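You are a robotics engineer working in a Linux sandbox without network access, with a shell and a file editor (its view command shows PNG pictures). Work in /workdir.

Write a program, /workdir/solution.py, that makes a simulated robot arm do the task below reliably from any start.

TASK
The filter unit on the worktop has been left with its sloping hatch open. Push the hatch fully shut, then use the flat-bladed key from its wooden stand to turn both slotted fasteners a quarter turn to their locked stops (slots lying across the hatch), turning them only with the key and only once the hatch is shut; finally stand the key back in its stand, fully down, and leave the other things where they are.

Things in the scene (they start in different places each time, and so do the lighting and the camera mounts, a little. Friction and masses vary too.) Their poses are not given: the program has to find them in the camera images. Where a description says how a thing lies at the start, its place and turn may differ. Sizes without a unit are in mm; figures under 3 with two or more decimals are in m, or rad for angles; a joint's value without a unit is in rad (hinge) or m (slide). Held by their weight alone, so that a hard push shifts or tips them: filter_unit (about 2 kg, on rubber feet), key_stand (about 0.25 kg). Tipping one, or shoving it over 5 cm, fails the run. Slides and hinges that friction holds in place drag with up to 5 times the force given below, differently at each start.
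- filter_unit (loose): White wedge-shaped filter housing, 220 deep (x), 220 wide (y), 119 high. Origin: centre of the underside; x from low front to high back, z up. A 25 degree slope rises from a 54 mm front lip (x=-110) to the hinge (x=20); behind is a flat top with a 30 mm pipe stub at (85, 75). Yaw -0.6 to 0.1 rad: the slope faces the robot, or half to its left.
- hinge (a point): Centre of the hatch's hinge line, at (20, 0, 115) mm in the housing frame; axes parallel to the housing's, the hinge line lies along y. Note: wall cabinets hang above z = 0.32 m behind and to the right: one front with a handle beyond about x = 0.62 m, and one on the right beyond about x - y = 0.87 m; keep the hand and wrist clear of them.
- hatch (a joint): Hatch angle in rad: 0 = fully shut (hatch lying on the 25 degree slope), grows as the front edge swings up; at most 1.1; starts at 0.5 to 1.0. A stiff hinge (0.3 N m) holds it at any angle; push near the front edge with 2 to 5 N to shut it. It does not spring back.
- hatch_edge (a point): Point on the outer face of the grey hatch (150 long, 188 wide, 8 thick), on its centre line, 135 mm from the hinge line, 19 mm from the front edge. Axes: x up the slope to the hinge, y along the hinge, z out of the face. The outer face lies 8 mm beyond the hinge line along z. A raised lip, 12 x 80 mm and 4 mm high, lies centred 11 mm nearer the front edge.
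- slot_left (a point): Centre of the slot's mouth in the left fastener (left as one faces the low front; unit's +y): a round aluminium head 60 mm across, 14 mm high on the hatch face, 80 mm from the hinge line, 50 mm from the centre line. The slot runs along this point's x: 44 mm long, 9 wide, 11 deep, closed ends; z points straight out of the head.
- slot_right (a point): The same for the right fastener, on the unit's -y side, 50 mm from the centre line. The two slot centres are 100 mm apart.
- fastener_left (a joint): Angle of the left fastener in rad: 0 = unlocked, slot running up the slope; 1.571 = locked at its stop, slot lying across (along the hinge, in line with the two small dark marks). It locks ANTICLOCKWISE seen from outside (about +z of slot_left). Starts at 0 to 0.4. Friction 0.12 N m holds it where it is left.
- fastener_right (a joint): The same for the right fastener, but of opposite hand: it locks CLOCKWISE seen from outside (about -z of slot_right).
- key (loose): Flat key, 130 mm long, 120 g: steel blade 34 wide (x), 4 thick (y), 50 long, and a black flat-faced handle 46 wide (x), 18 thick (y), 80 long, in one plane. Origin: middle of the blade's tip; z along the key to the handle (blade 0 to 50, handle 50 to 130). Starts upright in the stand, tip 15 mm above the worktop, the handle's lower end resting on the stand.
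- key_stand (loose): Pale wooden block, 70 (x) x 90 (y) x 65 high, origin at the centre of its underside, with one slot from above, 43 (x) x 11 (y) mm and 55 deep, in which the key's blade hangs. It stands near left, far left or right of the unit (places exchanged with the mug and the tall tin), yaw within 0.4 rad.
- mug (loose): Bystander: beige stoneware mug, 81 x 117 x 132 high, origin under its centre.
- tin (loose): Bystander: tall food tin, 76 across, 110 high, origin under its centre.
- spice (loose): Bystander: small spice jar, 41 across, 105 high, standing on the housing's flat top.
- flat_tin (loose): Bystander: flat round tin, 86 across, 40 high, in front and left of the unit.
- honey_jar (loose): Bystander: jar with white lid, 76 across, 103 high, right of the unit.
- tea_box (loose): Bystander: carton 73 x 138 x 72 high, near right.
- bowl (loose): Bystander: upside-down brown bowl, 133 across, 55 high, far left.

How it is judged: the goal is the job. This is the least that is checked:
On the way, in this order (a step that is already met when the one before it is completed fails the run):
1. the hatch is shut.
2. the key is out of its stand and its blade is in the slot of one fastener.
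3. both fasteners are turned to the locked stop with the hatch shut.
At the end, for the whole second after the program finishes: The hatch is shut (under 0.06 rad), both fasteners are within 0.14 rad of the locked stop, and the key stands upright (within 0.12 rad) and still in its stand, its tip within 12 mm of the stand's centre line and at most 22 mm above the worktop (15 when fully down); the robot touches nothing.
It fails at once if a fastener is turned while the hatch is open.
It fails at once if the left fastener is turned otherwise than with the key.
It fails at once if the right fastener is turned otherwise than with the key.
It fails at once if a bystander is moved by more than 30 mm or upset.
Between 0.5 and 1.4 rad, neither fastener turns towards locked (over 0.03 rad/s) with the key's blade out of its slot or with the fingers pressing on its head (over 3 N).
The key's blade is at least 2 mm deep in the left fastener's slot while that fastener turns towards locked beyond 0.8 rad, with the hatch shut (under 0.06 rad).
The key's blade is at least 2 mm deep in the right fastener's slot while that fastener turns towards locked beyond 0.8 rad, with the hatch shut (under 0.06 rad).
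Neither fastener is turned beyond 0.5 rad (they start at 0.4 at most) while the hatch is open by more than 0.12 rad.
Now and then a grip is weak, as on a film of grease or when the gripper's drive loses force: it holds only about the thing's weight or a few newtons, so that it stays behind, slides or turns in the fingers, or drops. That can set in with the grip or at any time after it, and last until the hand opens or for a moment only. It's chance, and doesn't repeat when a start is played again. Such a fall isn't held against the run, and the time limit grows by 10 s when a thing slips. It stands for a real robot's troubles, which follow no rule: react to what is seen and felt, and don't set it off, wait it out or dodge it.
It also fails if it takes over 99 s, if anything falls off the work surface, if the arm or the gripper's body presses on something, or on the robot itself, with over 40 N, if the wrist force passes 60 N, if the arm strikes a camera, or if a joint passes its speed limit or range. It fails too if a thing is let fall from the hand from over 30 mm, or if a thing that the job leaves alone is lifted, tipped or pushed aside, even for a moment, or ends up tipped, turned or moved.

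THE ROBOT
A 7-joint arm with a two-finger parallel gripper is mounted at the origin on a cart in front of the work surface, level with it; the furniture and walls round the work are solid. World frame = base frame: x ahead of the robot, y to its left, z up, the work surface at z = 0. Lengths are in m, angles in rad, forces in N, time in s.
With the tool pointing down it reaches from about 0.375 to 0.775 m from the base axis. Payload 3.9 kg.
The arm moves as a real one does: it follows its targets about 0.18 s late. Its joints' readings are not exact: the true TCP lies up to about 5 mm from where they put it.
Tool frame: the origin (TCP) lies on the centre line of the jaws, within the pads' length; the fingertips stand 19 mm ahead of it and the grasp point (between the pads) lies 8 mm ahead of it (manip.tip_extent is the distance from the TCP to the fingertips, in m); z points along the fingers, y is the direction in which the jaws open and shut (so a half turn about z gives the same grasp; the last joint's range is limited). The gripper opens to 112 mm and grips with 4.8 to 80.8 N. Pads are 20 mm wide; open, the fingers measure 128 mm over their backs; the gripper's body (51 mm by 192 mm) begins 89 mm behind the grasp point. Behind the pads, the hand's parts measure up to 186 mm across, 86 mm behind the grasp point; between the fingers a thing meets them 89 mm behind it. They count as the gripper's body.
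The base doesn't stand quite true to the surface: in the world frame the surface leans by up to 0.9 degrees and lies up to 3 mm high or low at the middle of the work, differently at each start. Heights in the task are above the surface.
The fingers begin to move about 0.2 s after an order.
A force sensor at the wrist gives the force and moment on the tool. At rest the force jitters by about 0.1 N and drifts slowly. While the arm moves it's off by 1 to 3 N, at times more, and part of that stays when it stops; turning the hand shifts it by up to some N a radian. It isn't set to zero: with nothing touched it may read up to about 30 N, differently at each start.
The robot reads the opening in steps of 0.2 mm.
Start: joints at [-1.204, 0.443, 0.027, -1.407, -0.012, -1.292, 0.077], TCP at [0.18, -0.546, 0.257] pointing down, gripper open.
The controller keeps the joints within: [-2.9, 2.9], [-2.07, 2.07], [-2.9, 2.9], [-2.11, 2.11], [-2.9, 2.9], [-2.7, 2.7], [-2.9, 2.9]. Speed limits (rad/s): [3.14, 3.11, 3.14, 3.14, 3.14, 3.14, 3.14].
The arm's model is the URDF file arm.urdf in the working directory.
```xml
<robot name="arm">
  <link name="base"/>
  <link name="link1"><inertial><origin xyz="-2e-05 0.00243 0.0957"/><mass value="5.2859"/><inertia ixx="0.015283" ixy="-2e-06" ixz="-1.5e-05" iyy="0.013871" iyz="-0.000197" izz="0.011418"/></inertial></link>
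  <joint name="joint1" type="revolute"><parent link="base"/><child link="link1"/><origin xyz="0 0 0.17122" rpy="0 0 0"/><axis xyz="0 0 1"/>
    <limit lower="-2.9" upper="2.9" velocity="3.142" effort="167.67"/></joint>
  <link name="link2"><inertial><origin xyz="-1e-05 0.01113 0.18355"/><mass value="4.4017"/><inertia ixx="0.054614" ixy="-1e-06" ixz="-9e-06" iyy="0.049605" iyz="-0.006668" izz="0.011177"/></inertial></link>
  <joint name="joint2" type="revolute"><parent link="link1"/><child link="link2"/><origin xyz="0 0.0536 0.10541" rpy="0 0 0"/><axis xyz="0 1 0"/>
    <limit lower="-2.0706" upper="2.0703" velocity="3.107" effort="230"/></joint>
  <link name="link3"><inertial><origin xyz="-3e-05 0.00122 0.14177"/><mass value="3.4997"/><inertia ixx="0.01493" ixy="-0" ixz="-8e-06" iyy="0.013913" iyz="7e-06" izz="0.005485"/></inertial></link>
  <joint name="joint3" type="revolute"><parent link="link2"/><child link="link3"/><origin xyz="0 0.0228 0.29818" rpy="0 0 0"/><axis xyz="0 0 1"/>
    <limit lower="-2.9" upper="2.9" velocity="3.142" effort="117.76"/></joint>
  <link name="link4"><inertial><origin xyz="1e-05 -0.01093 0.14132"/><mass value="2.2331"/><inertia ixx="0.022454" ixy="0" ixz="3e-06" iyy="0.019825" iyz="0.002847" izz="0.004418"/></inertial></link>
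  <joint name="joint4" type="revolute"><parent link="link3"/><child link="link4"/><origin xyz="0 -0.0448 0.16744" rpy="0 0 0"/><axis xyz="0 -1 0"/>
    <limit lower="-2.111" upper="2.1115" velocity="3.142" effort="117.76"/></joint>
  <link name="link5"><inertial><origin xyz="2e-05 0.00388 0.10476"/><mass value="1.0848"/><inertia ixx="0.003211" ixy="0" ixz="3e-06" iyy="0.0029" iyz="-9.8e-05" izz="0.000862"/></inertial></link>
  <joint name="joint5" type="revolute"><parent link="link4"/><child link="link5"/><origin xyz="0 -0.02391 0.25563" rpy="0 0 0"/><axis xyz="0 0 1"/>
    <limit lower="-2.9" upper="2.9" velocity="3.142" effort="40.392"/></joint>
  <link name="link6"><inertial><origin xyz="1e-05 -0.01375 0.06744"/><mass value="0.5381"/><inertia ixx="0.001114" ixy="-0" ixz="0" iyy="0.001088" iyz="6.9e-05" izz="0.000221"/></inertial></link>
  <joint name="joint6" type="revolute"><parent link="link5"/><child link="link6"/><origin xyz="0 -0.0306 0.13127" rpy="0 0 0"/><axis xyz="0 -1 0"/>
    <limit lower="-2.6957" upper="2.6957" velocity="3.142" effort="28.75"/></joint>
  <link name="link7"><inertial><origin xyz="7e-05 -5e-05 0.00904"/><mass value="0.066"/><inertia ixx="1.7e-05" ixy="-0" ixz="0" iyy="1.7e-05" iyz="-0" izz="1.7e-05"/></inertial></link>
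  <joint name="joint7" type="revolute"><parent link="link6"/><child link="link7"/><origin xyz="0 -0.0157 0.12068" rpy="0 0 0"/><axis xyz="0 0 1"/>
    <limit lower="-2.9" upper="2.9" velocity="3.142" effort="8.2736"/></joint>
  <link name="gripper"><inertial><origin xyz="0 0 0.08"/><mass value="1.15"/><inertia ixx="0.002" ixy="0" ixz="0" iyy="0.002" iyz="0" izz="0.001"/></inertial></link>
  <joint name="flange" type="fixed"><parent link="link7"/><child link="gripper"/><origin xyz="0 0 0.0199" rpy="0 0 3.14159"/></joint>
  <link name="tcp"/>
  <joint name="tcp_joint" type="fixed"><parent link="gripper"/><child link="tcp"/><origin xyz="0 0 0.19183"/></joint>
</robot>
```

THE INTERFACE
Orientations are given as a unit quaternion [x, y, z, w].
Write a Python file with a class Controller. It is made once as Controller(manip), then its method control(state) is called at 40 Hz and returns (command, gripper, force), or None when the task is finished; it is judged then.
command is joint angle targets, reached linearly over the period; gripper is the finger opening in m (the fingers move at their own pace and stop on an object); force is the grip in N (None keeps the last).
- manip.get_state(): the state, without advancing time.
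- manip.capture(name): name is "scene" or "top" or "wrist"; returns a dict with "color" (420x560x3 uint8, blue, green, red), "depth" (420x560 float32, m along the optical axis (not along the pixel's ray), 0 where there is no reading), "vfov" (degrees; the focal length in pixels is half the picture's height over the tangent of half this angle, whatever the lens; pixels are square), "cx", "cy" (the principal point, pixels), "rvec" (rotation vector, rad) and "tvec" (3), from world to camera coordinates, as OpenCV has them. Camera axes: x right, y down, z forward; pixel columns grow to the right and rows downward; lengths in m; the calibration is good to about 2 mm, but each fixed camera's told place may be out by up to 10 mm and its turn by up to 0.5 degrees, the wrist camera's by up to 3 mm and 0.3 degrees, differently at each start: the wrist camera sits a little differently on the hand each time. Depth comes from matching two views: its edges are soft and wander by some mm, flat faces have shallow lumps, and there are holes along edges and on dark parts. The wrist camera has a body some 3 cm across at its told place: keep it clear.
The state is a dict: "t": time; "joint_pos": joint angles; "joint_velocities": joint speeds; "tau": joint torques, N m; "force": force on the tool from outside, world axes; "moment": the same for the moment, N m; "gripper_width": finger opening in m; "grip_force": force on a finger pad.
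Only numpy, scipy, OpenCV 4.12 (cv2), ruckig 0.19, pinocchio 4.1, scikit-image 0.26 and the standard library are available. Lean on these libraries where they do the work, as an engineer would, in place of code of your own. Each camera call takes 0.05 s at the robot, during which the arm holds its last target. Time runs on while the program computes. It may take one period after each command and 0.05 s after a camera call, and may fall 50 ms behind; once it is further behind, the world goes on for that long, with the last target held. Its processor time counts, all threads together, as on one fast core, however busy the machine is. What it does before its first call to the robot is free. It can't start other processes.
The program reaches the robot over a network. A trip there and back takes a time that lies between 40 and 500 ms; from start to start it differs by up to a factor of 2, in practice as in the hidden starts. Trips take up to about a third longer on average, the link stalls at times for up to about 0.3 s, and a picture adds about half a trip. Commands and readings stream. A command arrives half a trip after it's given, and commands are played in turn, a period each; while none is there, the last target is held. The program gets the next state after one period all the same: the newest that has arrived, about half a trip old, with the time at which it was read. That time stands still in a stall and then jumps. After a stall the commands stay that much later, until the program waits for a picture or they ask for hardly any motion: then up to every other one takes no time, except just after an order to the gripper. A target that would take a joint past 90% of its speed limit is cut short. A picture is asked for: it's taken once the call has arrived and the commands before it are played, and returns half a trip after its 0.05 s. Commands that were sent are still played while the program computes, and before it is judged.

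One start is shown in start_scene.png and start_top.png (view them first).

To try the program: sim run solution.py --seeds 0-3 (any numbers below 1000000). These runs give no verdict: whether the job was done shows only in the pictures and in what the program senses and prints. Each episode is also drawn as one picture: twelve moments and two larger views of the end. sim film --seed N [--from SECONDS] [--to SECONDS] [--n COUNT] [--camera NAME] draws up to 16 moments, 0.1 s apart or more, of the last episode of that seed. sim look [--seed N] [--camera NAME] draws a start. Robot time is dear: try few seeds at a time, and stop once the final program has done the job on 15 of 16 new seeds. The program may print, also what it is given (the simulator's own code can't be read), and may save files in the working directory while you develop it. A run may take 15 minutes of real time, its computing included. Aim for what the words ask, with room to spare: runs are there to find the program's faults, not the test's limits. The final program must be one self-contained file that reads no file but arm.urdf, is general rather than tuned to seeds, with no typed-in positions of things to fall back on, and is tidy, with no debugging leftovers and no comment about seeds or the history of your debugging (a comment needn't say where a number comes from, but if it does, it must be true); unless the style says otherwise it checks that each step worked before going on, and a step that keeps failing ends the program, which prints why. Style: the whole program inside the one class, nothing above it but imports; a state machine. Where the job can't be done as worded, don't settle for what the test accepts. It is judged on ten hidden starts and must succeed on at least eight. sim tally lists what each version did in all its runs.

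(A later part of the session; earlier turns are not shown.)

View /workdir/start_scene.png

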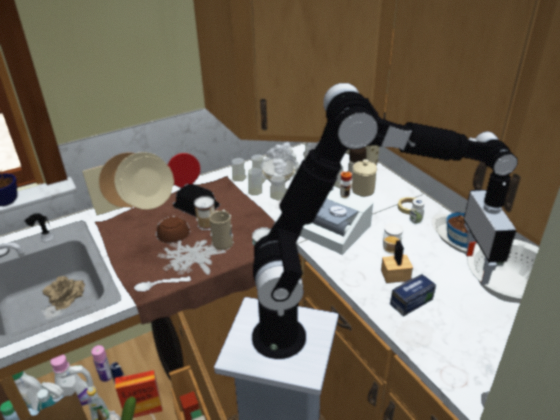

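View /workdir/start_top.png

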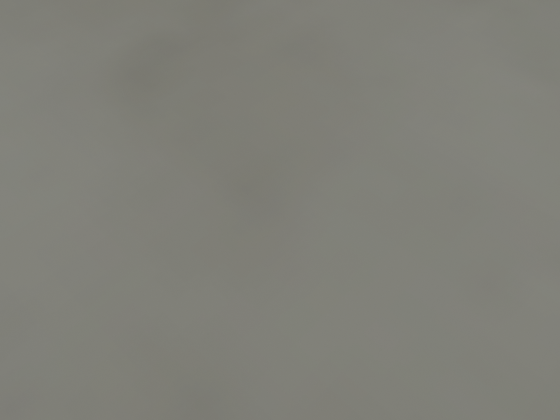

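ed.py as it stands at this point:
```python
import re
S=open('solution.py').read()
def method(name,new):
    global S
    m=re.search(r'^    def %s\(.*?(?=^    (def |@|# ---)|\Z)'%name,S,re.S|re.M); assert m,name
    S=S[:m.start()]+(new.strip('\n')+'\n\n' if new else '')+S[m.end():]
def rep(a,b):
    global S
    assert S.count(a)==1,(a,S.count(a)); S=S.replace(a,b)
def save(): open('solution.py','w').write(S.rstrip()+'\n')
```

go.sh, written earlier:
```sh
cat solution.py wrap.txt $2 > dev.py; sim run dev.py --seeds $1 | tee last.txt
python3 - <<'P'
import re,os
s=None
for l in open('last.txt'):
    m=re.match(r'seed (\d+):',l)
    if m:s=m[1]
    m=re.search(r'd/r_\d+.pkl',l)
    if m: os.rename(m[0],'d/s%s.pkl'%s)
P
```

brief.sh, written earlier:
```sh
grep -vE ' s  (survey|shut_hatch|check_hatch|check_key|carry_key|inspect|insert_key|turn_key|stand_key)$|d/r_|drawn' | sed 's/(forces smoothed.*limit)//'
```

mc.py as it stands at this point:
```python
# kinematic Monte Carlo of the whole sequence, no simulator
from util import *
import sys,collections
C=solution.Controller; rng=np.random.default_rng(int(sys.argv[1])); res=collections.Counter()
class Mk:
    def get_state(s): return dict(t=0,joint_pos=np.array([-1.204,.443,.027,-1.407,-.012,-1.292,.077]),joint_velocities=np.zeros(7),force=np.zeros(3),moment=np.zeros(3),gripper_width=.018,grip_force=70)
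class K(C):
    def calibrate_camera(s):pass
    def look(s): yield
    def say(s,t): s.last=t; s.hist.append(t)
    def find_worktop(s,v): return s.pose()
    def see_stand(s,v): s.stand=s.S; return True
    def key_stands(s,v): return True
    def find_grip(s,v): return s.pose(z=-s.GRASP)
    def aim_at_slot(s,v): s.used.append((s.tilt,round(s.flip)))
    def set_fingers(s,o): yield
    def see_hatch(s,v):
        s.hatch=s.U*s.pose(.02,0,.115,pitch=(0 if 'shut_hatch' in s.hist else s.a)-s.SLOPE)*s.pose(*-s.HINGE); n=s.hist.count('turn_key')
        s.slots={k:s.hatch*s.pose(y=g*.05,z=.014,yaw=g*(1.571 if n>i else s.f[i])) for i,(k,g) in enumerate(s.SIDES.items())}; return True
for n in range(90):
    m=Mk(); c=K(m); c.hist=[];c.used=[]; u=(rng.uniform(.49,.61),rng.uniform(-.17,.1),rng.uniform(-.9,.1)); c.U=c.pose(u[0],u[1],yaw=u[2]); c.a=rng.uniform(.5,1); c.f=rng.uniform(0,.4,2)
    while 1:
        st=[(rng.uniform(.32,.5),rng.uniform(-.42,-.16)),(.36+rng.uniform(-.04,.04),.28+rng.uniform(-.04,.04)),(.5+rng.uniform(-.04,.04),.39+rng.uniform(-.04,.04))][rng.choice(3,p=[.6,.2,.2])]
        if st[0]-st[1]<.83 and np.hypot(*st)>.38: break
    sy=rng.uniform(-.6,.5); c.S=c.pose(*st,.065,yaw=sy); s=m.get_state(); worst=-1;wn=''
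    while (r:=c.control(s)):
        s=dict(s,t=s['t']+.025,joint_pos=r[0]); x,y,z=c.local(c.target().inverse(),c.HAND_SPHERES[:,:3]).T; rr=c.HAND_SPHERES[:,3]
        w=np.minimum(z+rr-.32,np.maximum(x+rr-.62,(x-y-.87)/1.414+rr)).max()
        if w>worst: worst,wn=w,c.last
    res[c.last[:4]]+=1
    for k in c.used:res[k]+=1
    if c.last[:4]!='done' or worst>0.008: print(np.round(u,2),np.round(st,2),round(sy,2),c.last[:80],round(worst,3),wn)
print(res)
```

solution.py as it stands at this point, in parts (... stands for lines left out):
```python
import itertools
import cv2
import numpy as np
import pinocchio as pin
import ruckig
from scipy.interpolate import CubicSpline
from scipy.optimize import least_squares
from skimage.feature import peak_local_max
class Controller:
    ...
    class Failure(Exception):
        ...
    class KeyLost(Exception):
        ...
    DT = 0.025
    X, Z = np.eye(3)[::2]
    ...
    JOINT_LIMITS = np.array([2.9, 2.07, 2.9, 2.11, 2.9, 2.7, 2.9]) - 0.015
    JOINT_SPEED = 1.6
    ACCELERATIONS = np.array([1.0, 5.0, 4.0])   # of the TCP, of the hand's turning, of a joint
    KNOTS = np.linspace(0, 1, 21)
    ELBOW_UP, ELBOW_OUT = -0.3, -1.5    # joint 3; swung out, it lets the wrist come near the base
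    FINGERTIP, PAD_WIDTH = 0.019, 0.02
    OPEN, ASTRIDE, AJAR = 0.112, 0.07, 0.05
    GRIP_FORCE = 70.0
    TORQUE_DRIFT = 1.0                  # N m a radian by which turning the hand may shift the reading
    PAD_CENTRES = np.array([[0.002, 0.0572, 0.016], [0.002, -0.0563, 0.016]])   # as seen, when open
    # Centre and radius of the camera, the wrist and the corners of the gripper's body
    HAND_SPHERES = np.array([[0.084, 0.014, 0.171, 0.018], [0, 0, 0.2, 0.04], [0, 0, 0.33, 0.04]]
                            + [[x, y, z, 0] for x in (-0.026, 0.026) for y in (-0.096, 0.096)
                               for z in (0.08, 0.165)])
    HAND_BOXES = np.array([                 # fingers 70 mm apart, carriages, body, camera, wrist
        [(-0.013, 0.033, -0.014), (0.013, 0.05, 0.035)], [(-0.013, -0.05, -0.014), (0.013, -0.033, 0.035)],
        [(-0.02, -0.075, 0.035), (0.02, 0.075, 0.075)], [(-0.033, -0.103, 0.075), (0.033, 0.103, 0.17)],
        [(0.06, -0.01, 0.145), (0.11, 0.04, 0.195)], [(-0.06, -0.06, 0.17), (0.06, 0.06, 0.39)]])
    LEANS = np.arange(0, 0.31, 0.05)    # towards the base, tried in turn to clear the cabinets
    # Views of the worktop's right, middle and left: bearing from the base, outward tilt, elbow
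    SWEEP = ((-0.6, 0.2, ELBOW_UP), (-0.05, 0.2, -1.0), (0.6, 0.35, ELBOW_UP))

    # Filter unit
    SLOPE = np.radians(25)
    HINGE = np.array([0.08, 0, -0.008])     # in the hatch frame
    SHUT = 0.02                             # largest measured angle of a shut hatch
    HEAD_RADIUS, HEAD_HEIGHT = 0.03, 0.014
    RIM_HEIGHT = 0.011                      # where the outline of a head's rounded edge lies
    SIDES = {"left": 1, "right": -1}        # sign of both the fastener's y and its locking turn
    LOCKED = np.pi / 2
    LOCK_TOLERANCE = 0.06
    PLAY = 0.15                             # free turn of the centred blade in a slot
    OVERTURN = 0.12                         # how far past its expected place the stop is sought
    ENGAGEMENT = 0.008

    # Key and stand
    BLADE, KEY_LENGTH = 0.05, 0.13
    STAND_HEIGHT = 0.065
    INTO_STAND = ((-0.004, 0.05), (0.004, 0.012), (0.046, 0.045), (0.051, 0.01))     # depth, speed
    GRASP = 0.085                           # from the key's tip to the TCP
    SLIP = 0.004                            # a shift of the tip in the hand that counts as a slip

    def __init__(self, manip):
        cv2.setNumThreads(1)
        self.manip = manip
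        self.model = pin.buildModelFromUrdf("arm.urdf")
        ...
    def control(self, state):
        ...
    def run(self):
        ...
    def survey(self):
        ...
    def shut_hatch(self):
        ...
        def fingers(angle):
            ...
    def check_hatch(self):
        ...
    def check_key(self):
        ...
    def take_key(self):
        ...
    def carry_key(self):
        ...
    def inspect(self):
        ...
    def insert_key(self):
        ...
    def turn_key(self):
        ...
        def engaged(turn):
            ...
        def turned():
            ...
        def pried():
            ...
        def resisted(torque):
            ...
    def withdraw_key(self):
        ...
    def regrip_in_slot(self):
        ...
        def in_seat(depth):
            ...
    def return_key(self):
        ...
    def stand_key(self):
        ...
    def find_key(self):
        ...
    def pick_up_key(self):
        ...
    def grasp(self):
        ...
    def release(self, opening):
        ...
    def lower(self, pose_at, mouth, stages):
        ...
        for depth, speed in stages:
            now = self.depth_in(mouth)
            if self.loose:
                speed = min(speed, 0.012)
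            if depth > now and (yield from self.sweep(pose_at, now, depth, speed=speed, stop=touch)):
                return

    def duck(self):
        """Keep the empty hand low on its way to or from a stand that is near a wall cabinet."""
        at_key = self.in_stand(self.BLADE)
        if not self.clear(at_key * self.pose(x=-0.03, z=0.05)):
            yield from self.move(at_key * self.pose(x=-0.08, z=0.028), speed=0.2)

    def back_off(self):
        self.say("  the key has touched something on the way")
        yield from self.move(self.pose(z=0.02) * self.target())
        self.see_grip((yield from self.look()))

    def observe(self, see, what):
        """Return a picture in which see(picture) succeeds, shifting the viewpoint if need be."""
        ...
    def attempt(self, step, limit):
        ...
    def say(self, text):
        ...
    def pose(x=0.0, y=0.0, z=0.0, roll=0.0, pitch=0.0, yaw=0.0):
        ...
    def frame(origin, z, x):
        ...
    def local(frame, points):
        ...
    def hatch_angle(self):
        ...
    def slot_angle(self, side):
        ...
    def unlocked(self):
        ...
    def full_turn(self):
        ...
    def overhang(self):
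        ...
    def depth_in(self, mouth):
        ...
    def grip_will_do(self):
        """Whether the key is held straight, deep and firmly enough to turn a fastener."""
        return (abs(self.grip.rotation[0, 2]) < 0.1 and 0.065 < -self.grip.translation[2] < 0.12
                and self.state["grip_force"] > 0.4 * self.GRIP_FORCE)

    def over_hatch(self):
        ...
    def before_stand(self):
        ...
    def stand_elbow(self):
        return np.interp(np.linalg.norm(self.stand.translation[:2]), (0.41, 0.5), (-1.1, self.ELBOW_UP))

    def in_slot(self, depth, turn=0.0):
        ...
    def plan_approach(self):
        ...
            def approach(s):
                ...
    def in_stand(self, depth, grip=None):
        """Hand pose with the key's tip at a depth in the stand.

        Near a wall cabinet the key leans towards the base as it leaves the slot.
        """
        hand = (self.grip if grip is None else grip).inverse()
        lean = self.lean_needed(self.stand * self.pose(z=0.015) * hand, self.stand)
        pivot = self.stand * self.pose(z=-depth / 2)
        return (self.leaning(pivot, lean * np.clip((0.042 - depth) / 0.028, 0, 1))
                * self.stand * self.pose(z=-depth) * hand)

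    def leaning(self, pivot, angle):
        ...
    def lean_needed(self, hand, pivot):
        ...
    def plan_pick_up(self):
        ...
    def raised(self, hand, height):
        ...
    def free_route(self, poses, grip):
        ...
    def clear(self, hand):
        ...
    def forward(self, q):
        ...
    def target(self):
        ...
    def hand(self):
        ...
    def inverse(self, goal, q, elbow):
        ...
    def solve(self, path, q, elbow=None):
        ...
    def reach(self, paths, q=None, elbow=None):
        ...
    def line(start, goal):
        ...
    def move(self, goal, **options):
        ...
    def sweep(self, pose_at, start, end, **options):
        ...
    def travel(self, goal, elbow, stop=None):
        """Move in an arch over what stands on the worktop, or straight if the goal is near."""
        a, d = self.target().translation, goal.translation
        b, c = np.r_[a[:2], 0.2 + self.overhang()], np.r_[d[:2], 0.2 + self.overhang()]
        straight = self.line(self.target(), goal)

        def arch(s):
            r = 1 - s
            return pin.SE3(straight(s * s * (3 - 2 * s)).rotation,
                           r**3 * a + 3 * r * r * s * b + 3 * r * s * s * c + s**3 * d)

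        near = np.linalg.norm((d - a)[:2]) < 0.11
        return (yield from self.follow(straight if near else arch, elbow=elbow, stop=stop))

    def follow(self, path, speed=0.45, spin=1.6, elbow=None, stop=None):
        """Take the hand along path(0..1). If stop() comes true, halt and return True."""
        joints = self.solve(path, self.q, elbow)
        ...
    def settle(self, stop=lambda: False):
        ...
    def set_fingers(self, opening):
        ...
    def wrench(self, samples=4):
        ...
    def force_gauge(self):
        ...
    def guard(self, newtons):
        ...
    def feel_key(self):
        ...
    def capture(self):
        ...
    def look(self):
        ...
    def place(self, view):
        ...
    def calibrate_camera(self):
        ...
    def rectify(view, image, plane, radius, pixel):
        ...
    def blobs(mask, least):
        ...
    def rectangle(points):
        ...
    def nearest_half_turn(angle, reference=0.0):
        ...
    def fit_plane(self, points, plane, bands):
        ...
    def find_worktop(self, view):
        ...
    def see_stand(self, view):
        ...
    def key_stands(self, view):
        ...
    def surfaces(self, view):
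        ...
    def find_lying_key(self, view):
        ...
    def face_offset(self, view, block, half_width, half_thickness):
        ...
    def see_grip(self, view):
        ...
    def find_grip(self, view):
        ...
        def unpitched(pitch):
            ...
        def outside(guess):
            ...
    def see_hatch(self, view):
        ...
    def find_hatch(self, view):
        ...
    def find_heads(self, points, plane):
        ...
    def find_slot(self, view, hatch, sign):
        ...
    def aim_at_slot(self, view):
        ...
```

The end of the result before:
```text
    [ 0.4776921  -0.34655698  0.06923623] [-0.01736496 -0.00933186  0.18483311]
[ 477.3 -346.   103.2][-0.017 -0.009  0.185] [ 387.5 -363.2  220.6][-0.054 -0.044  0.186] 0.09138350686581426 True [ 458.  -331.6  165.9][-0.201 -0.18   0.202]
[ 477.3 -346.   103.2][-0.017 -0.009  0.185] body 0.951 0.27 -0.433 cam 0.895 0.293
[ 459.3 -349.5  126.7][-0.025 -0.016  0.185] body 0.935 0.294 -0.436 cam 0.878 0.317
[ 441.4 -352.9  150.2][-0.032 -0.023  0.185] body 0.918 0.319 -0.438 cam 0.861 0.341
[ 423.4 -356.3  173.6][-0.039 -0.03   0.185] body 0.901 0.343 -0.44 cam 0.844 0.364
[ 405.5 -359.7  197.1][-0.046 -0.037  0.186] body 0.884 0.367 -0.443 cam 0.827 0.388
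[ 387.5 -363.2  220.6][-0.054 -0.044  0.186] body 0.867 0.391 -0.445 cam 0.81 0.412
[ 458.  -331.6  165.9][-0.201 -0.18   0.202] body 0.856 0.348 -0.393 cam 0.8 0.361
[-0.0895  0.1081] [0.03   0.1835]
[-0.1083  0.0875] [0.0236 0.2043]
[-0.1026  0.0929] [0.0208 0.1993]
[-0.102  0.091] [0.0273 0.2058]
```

```bash
cd /workdir; cat > e11.py <<'E'
from ed import *
rep("for z in (0.08, 0.165)]","for z in (0.08, 0.192)]")
rep("(0.033, 0.103, 0.17)]","(0.033, 0.103, 0.2)]")
method('duck','''
    def duck(self):
        """Keep the empty hand low on its way to or from a stand that is near a wall cabinet."""
        at_key, outside = self.in_stand(self.BLADE), self.before_stand()
        if not all(self.clear(self.line(at_key, outside)(s)) for s in self.KNOTS):
            drop = outside.translation[2] - at_key.translation[2] - 0.01
            yield from self.move(self.pose(z=-drop) * outside, speed=0.25)
''')
rep("(0.41, 0.5), (-1.1, self.ELBOW_UP))","(0.41, 0.5, 0.56), (-1.1, self.ELBOW_UP, 0))")
rep("np.linalg.norm((d - a)[:2]) < 0.11","np.linalg.norm((d - a)[:2]) < 0.13")
rep("(0.042 - depth) / 0.028","(0.046 - depth) / 0.03")
save()
E
python3 e11.py; sed -e 's/if st\[0\]-st\[1\]<.83 and/if .74<st[0]-st[1]<.835 and/' -e 's/z+rr-.32,np.maximum(x+rr-.62,(x-y-.87)/z+rr-.335,np.maximum(x+rr-.65,(x-y-.90)/' -e 's/worst>0.008/worst>-0.012/' -e 's/range(90)/range(50)/' mc.py > mc2.py; for i in 1 2; do OMP_NUM_THREADS=1 python3 mc2.py $i > mc$i.txt 2>&1 & done;  OMP_NUM_THREADS=1 python3 mc.py 1 > mc3.txt 2>&1 & OMP_NUM_THREADS=1 python3 mc.py 2 > mc4.txt 2>&1; wait; cat mc?.txt | sed 's/: hatch shut.*stand / /' | cut -c1-150
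```

```text
[ 0.51  0.09 -0.38] [ 0.44 -0.37] 0.1 done -0.008 stand_key
[ 0.54 -0.01 -0.4 ] [ 0.47 -0.33] -0.56 done -0.011 stand_key
[ 0.58  0.09 -0.67] [ 0.5  -0.32] 0.33 done -0.006 take_key
[ 0.52 -0.09 -0.35] [ 0.4  -0.42] 0.48 done -0.004 take_key
[ 0.57 -0.02 -0.13] [ 0.46 -0.36] -0.59 done -0.006 stand_key
[ 0.6  -0.16 -0.59] [ 0.48 -0.33] 0.27 done -0.007 stand_key
[ 0.51  0.05 -0.34] [ 0.44 -0.38] 0.46 done -0.005 stand_key
[ 0.51 -0.06 -0.79] [ 0.42 -0.39] -0.11 done -0.011 stand_key
[ 0.55  0.02 -0.51] [ 0.42 -0.41] 0.47 done -0.002 stand_key
[ 0.59  0.01 -0.11] [ 0.41 -0.41] 0.37 done -0.006 stand_key
[ 0.51 -0.14 -0.78] [ 0.42 -0.38] 0.43 done -0.008 stand_key
[ 0.55  0.1  -0.18] [ 0.49 -0.33] -0.56 done -0.005 stand_key
[ 0.57 -0.08 -0.02] [ 0.4  -0.41] 0.47 done -0.004 take_key
Counter({(0, 0): 86, 'done': 50, (0, 3): 7, (0.06, 0): 6, (0.06, 3): 1})
[ 0.56  0.04 -0.49] [ 0.43 -0.39] 0.08 done -0.008 stand_key
[ 0.55  0.08 -0.15] [ 0.5 -0.3] -0.59 done -0.009 take_key
[ 0.51  0.08 -0.86] [ 0.43 -0.37] 0.25 done -0.01 take_key
[ 0.6  -0.01 -0.72] [ 0.41 -0.42] 0.19 done -0.006 stand_key
[ 0.5  -0.05 -0.58] [ 0.46 -0.37] 0.48 done -0.003 take_key
[ 0.61 -0.06  0.06] [ 0.39 -0.4 ] 0.27 done -0.008 stand_key
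[ 0.6   0.07 -0.79] [ 0.45 -0.35] 0.41 done -0.007 take_key
[ 0.54  0.03 -0.1 ] [ 0.49 -0.29] -0.57 done -0.012 stand_key
[ 0.59 -0.14 -0.68] [ 0.46 -0.35] 0.04 done -0.009 take_key
[0.55 0.08 0.01] [ 0.46 -0.37] -0.35 done -0.007 take_key
[ 0.51 -0.13 -0.81] [ 0.41 -0.4 ] -0.45 done -0.009 take_key
[ 0.61  0.04 -0.77] [ 0.47 -0.33] 0.26 done -0.009 take_key
[ 0.53 -0.14 -0.13] [ 0.44 -0.38] -0.47 done -0.009 take_key
[ 0.55  0.06 -0.12] [ 0.46 -0.36] 0.13 done -0.006 take_key
[ 0.58 -0.09 -0.2 ] [ 0.46 -0.32] 0.44 done -0.011 take_key
[ 0.54 -0.05 -0.16] [ 0.45 -0.36] -0.37 done -0.009 stand_key
[ 0.52 -0.08 -0.37] [ 0.47 -0.36] 0.33 done -0.003 stand_key
Counter({(0, 0): 82, 'done': 50, (0.06, 0): 8, (0, 3): 7, (-0.06, 0): 3})
[ 0.59 -0.15 -0.07] [ 0.44 -0.37] 0.1 done 0.01 take_key
[ 0.56 -0.07 -0.78] [ 0.5  -0.32] 0.33 done 0.012 stand_key
[ 0.61  0.06 -0.89] [0.5  0.35] 0.22 done 0.008 inspect
Counter({(0, 0): 154, 'done': 90, (0.06, 0): 15, (0, 3): 8, (-0.18, 0): 1, (-0.06, 0): 1, (0.06, 3): 1})
[ 0.56  0.04 -0.49] [ 0.43 -0.39] 0.08 done 0.01 take_key
[ 0.49 -0.09 -0.89] [ 0.5 -0.3] -0.59 done 0.008 stand_key
[ 0.61 -0.12 -0.43] [ 0.46 -0.37] 0.48 done 0.014 take_key
[ 0.59  0.02 -0.9 ] [ 0.39 -0.4 ] 0.27 done 0.01 stand_key
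Counter({(0, 0): 153, 'done': 90, (0.06, 0): 14, (0, 3): 9, (-0.06, 0): 2, (0.12, 0): 1, (-0.12, 0): 1})
```

```bash
cd /workdir; sed -i 's/GRASP = 0.085 /GRASP = 0.08  /; s/at_key.translation\[2\] - 0.01$/at_key.translation[2] - 0.015/; s/0.065 < -self.grip/0.06 < -self.grip/' solution.py; sed -i 's/worst>-0.012/worst>-0.009/' mc2.py; OMP_NUM_THREADS=1 python3 mc2.py 1 > mc1.txt & OMP_NUM_THREADS=1 python3 mc.py 2 >mc2.txt; wait; cut -c1-150 mc1.txt mc2.txt; bash go.sh 1000 | bash brief.sh; python3 show.py 1000
```

View /workdir/m2.png

```text
[ 0.58  0.09 -0.67] [ 0.5  -0.32] 0.33 done: hatch shut, both fasteners locked, key in its stand -0.009 stand_key
[ 0.52 -0.09 -0.35] [ 0.4  -0.42] 0.48 done: hatch shut, both fasteners locked, key in its stand -0.007 take_key
[ 0.51  0.05 -0.34] [ 0.44 -0.38] 0.46 done: hatch shut, both fasteners locked, key in its stand -0.008 stand_key
[ 0.55  0.02 -0.51] [ 0.42 -0.41] 0.47 done: hatch shut, both fasteners locked, key in its stand -0.005 stand_key
[ 0.59  0.01 -0.11] [ 0.41 -0.41] 0.37 done: hatch shut, both fasteners locked, key in its stand -0.009 stand_key
[ 0.57 -0.08 -0.02] [ 0.4  -0.41] 0.47 done: hatch shut, both fasteners locked, key in its stand -0.007 stand_key
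Counter({(0, 0): 86, 'done': 50, (0, 3): 7, (0.06, 0): 6, (0.06, 3): 1})
[ 0.61 -0.12 -0.43] [ 0.46 -0.37] 0.48 done: hatch shut, both fasteners locked, key in its stand 0.012 take_key
Counter({(0, 0): 153, 'done': 90, (0.06, 0): 14, (0, 3): 9, (-0.12, 0): 2, (-0.06, 0): 1, (0.12, 0): 1})
seed 1000: ran (67.58 s)
  peaks : {'wrist_N': 20.18, 'joint_speed': 0.49}
  printed:
      1.9 s    hatch at 0.720 rad, fasteners at 0.06 and 0.10 rad
      3.8 s    hatch at 0.720 rad, fasteners at 0.06 and 0.11 rad
     10.7 s    hatch at 0.000 rad, fasteners at 0.05 and 0.09 rad
     13.5 s  take_key
     17.6 s    loose grip: 27 N, key shifted 0 mm
          grip [  0.5   0.  -81.6] [-0.    -0.013  0.   ] 26.9 0.017932999999999998
     20.8 s    loose grip: 27 N, key shifted 0 mm
          grip [  0.2   0.  -81.6] [-0.   -0.01  0.  ] 26.9 0.017932999999999998
     23.8 s  take_key
     32.4 s    hatch at 0.000 rad, fasteners at 0.06 and 0.09 rad
     43.8 s    hatch at -0.001 rad, fasteners at 1.58 and 0.09 rad
     54.8 s    hatch at -0.000 rad, fasteners at 1.58 and 1.57 rad
     54.8 s  return_key
     66.1 s  done: hatch shut, both fasteners locked, key in its stand
1 run
```

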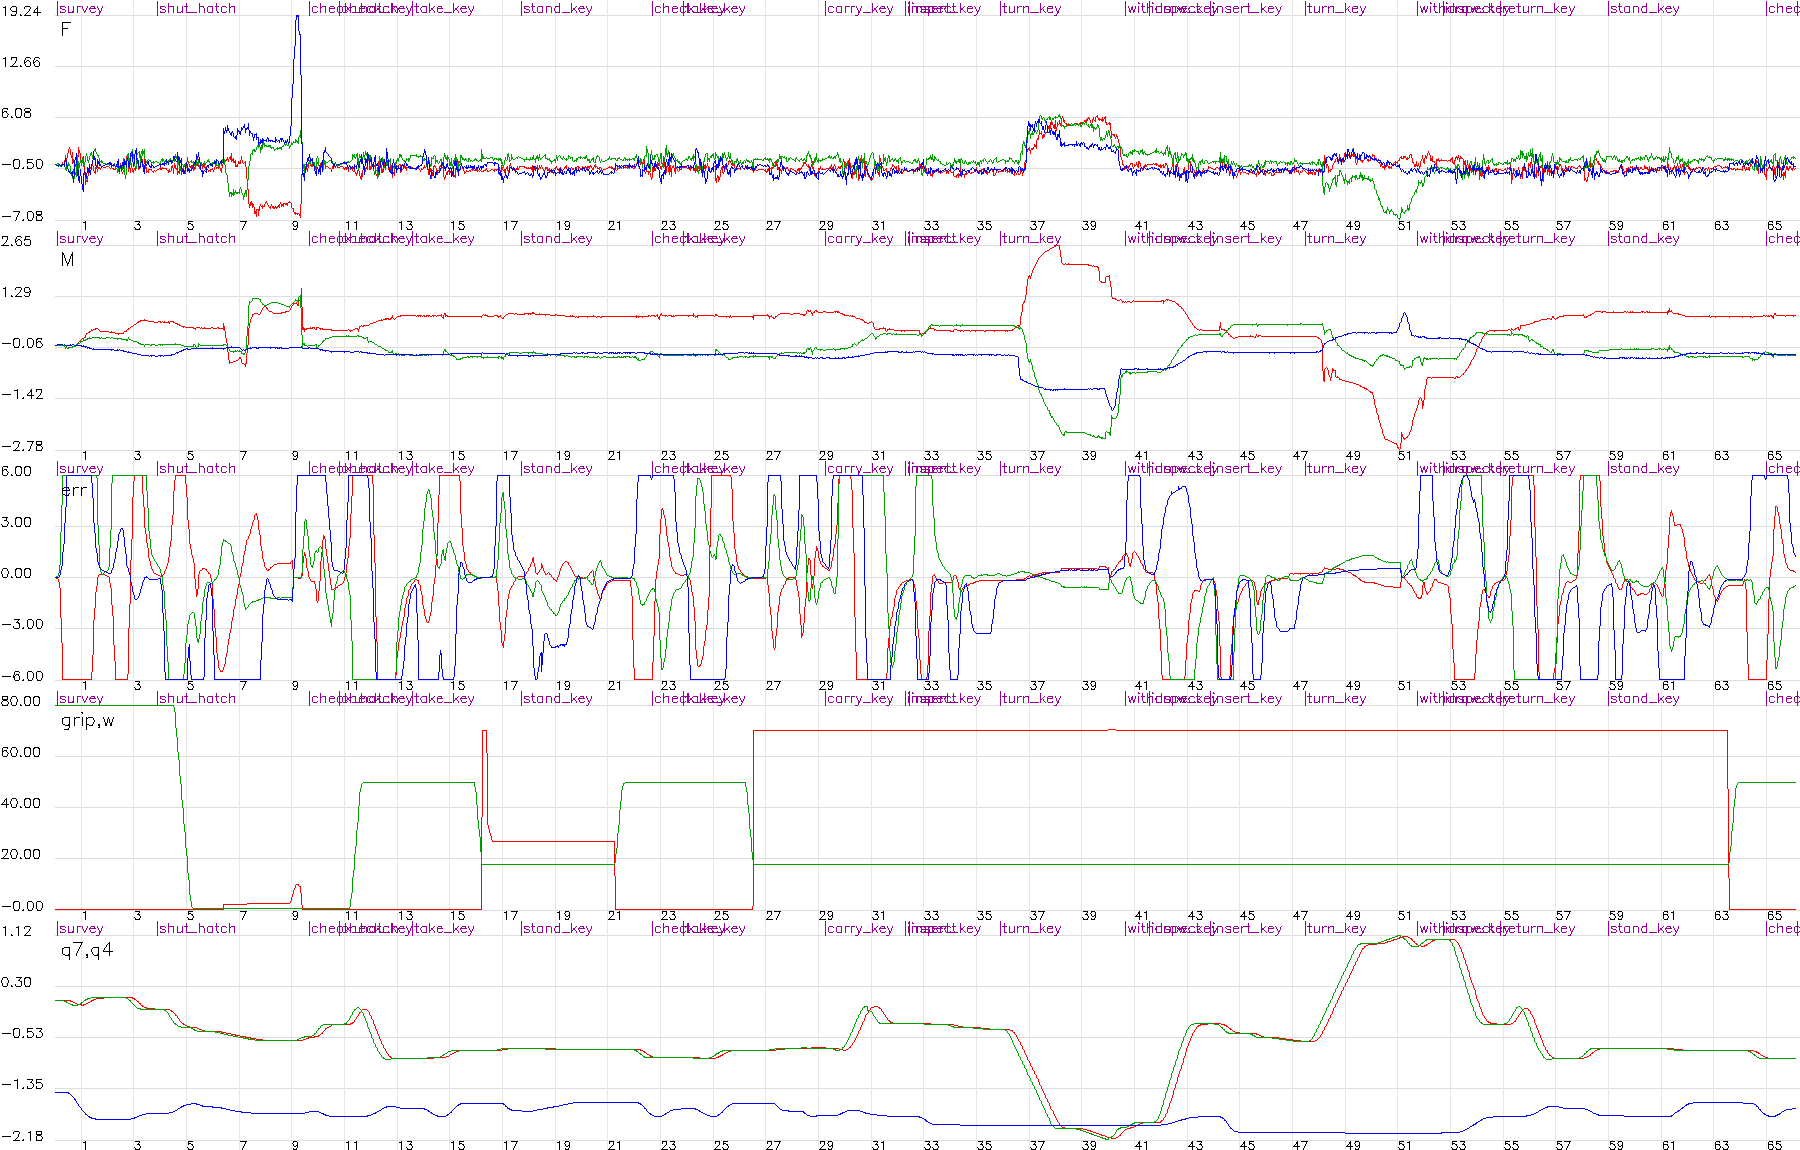

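```bash
cd /workdir; sim run solution.py --seeds 2000-2007 > f2.txt; bash brief.sh < f2.txt | grep -vE 'printed|take_key|return_key' | awk '/hatch at/{l=$0;next} /done|giving/{print l} {print}'
```

```text
seed 2000: ran (56.88 s)
  peaks : {'wrist_N': 20.08, 'joint_speed': 0.48}
     43.8 s    hatch at -0.000 rad, fasteners at 1.58 and 1.57 rad
     55.4 s  done: hatch shut, both fasteners locked, key in its stand
seed 2001: ran (54.15 s)
  peaks : {'wrist_N': 14.59, 'joint_speed': 0.48}
     42.5 s    hatch at 0.003 rad, fasteners at 1.58 and 1.58 rad
     52.6 s  done: hatch shut, both fasteners locked, key in its stand
seed 2002: ran (57.18 s)
  peaks : {'wrist_N': 21.27, 'joint_speed': 0.49}
     44.7 s    hatch at -0.001 rad, fasteners at 1.57 and 1.58 rad
     55.6 s  done: hatch shut, both fasteners locked, key in its stand
seed 2003: ran (58.51 s)
  peaks : {'wrist_N': 18.06, 'joint_speed': 0.48}
     45.4 s    hatch at -0.000 rad, fasteners at 1.57 and 1.58 rad
     57.0 s  done: hatch shut, both fasteners locked, key in its stand
seed 2004: ran (55.78 s)
  peaks : {'wrist_N': 20.64, 'joint_speed': 0.49}
     51.8 s    loose grip: 70 N, key shifted 13 mm
     43.9 s    hatch at 0.001 rad, fasteners at 1.58 and 1.58 rad
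     54.2 s  done: hatch shut, both fasteners locked, key in its stand
seed 2005: ran (53.58 s)
  peaks : {'wrist_N': 16.83, 'joint_speed': 0.49}
     42.2 s    hatch at -0.001 rad, fasteners at 1.58 and 1.58 rad
     52.1 s  done: hatch shut, both fasteners locked, key in its stand
seed 2006: ran (55.43 s)
  peaks : {'wrist_N': 21.32, 'joint_speed': 0.49}
     43.3 s    hatch at -0.002 rad, fasteners at 1.58 and 1.58 rad
     53.9 s  done: hatch shut, both fasteners locked, key in its stand
seed 2007: ran (56.83 s)
  peaks : {'wrist_N': 19.74, 'joint_speed': 0.5}
     44.7 s    hatch at -0.000 rad, fasteners at 1.58 and 1.58 rad
     55.3 s  done: hatch shut, both fasteners locked, key in its stand
8 run
```

```bash
cd /workdir; sim run solution.py --seeds 2008-2015 > f3.txt; bash brief.sh < f3.txt | grep -vE 'printed|take_key|return_key' | awk '/hatch at/{l=$0;next} /done|giving/{print l} {print}'; python3 -c "
import cv2,numpy as np,glob
o=[]
for s in range(2000,2016):
    f=cv2.imread(glob.glob('pics/film_*_%d.png'%s)[0]); z=lambda a:cv2.resize(a[85:185,90:250],(320,200),interpolation=cv2.INTER_CUBIC)
    t=np.hstack([z(f[:225,:300]),z(f[450:675,900:]),cv2.resize(f[675:1025,100:500],(229,200))]); cv2.putText(t,str(s),(5,20),0,.7,(0,255,0),2); o.append(t)
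cv2.imwrite('m.png',np.vstack([np.hstack(o[i:i+2]) for i in range(0,16,2)]))"; sim tally | tail -8
```

View /workdir/m.png

```text
seed 2008: ran (53.68 s)
  peaks : {'wrist_N': 18.54, 'joint_speed': 0.5}
     42.0 s    hatch at -0.002 rad, fasteners at 1.57 and 1.58 rad
     52.2 s  done: hatch shut, both fasteners locked, key in its stand
seed 2009: ran (54.66 s)
  peaks : {'wrist_N': 19.79, 'joint_speed': 0.48}
     42.9 s    hatch at 0.000 rad, fasteners at 1.58 and 1.58 rad
     53.1 s  done: hatch shut, both fasteners locked, key in its stand
seed 2010: ran (56.39 s)
  peaks : {'wrist_N': 19.46, 'joint_speed': 0.5}
     44.3 s    hatch at -0.002 rad, fasteners at 1.58 and 1.57 rad
     54.9 s  done: hatch shut, both fasteners locked, key in its stand
seed 2011: ran (54.44 s)
  peaks : {'wrist_N': 22.33, 'joint_speed': 0.5}
     42.9 s    hatch at 0.001 rad, fasteners at 1.58 and 1.58 rad
     52.9 s  done: hatch shut, both fasteners locked, key in its stand
seed 2012: ran (10.75 s)
  peaks : {'wrist_N': 1.31, 'joint_speed': 0.49}
      7.4 s    hatch at 0.608 rad, fasteners at 0.22 and 0.16 rad
      9.3 s  giving up in survey: cannot find the key stand
seed 2013: ran (56.09 s)
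  peaks : {'wrist_N': 29.02, 'joint_speed': 0.48}
     44.0 s    hatch at -0.000 rad, fasteners at 1.58 and 1.58 rad
     54.5 s  done: hatch shut, both fasteners locked, key in its stand
seed 2014: ran (60.75 s)
  peaks : {'wrist_N': 21.97, 'joint_speed': 0.5}
     47.0 s    hatch at -0.000 rad, fasteners at 1.58 and 1.58 rad
     59.2 s  done: hatch shut, both fasteners locked, key in its stand
seed 2015: ran (55.72 s)
  peaks : {'wrist_N': 20.34, 'joint_speed': 0.48}
     43.2 s    hatch at 0.001 rad, fasteners at 1.58 and 1.58 rad
     54.2 s  done: hatch shut, both fasteners locked, key in its stand
8 run
version 10, dev.py: 1 runs, on seeds 41; peak wrist force 20 N, highest fall 64 mm, largest shift of a thing to be left alone 0 mm
version 11, dev.py: 1 runs, on seeds 28; peak wrist force 14 N, highest fall 12 mm, largest shift of a thing to be left alone 0 mm
version 12, dev.py: 1 runs, on seeds 41; peak wrist force 20 N, highest fall 64 mm, largest shift of a thing to be left alone 0 mm
version 13, solution.py: 8 runs, on seeds 1000-1007; peak wrist force 44 N, highest fall 0 mm, largest shift of a thing to be left alone 0 mm
version 14, dev.py: 1 runs, on seeds 1000; peak wrist force 44 N, highest fall 0 mm, largest shift of a thing to be left alone 0 mm
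version 15, dev.py: 1 runs, on seeds 1000; peak wrist force 1 N, highest fall 0 mm, largest shift of a thing to be left alone 0 mm
version 16, dev.py: 1 runs, on seeds 1000; peak wrist force 20 N, highest fall 0 mm, largest shift of a thing to be left alone 0 mm
version 17, solution.py as it stands: 16 runs, on seeds 2000-2015; peak wrist force 29 N, highest fall 0 mm, largest shift of a thing to be left alone 1 mm
```

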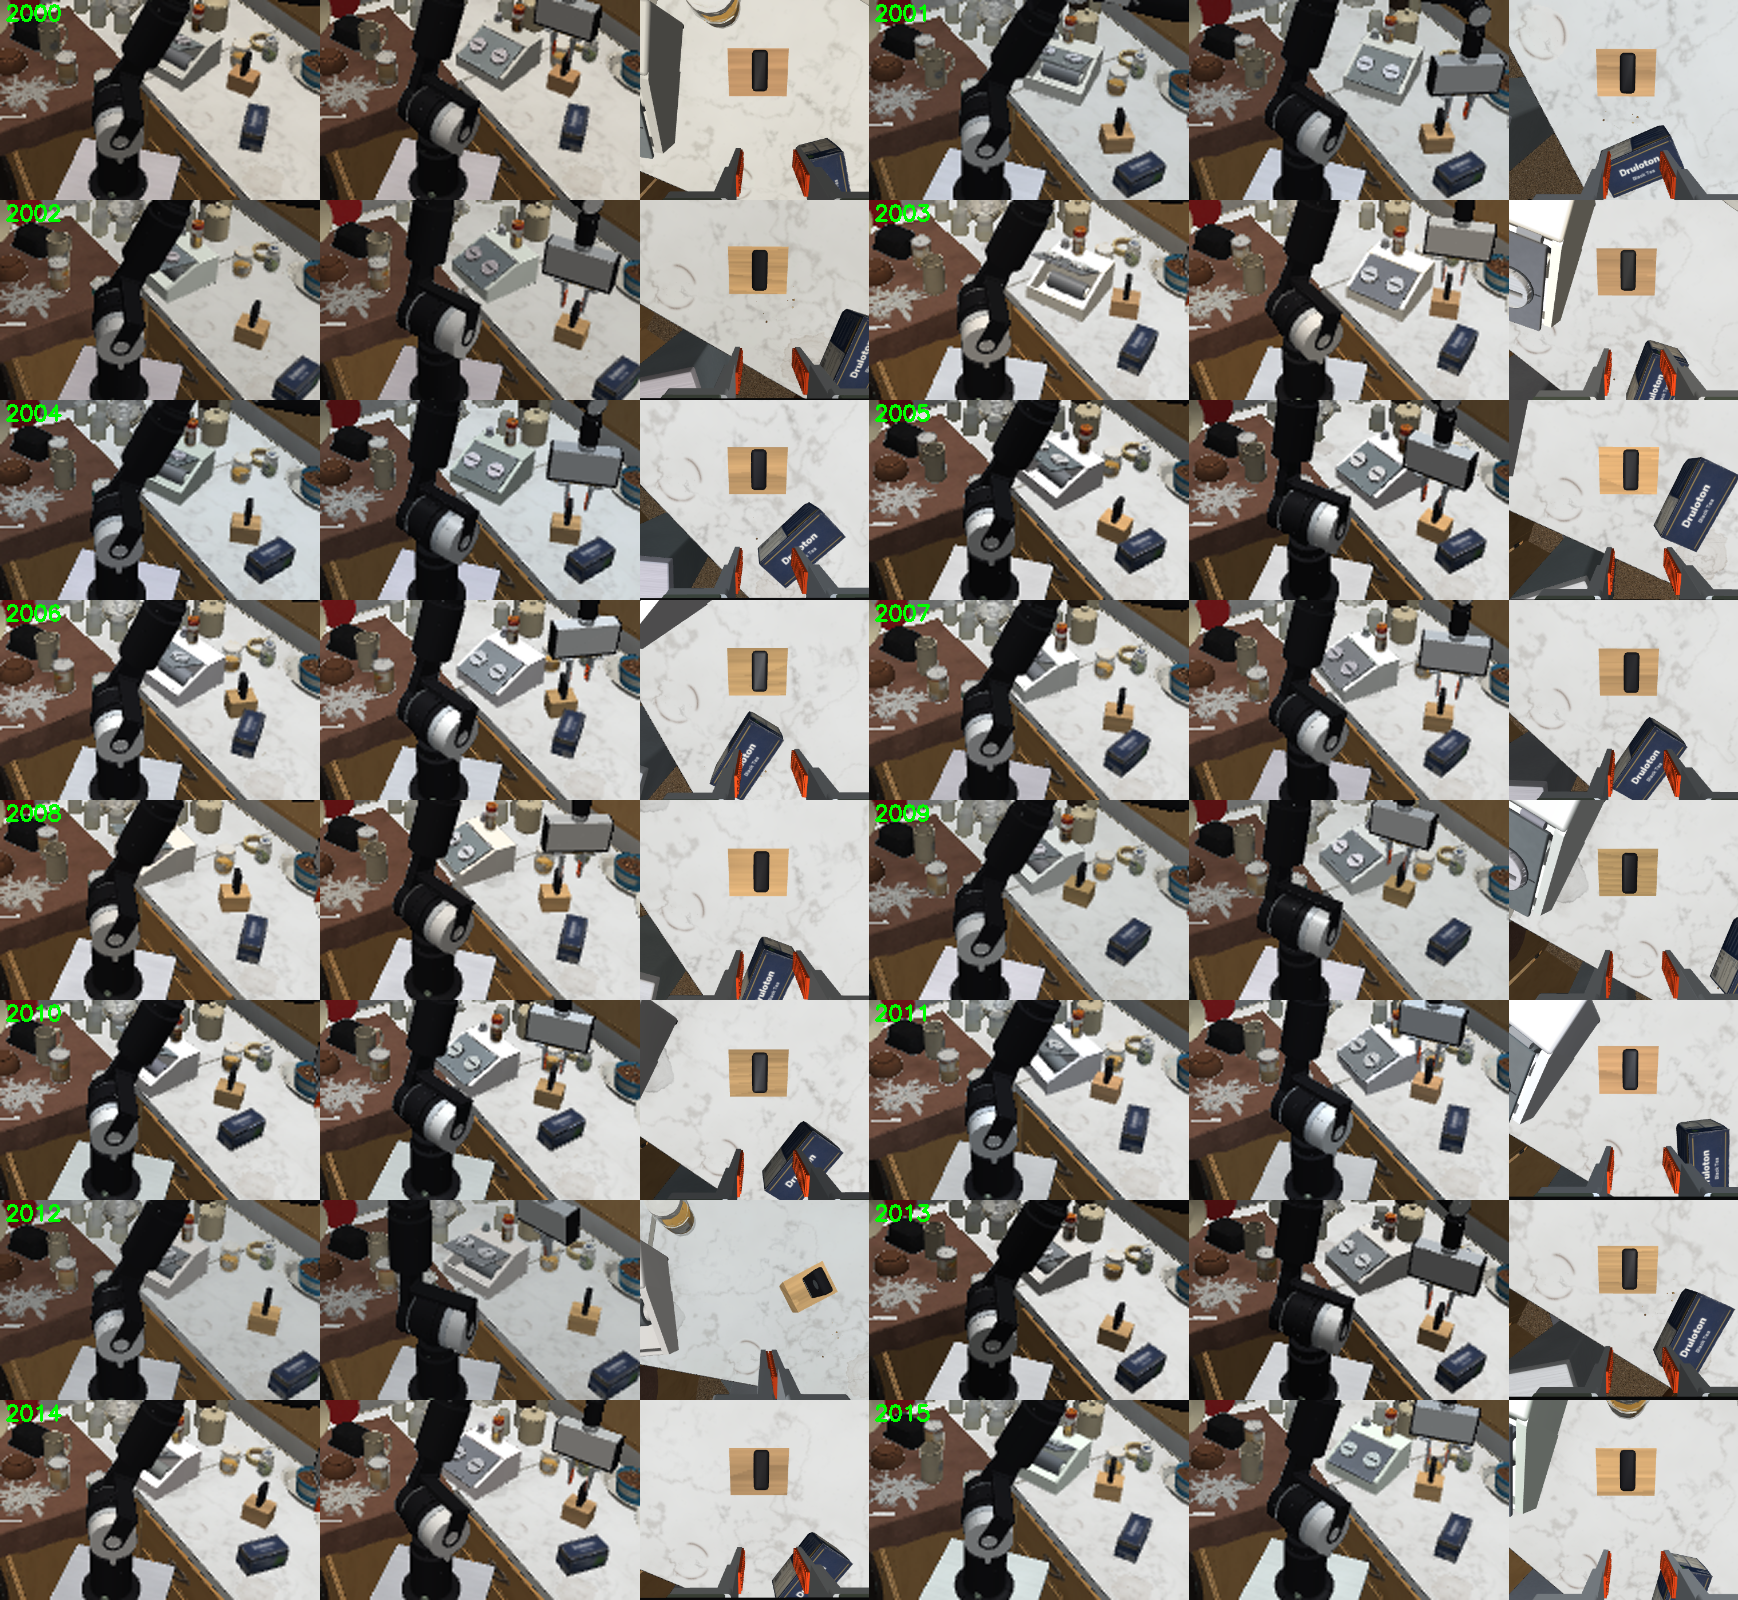

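```bash
cd /workdir; grep -hE 'loose|not seated|does not go|touched|slipped|pads' f2.txt f3.txt; mkdir -p scratch; mv e*.py t*.py mc*.py mc*.txt inj*.txt probe*.py dev.py util.py show.py drops.py *.sh wrap.txt f?.txt last.txt looks.txt wl.txt m*.png d scratch/; ls; grep -niE 'seed|debug|open\(' solution.py; sim tally | tail -1
```

```text
     51.8 s    loose grip: 70 N, key shifted 13 mm
arm.urdf
pics
scratch
solution.py
start_scene.png
start_top.png
version 17, solution.py as it stands: 16 runs, on seeds 2000-2015; peak wrist force 29 N, highest fall 0 mm, largest shift of a thing to be left alone 1 mm
```

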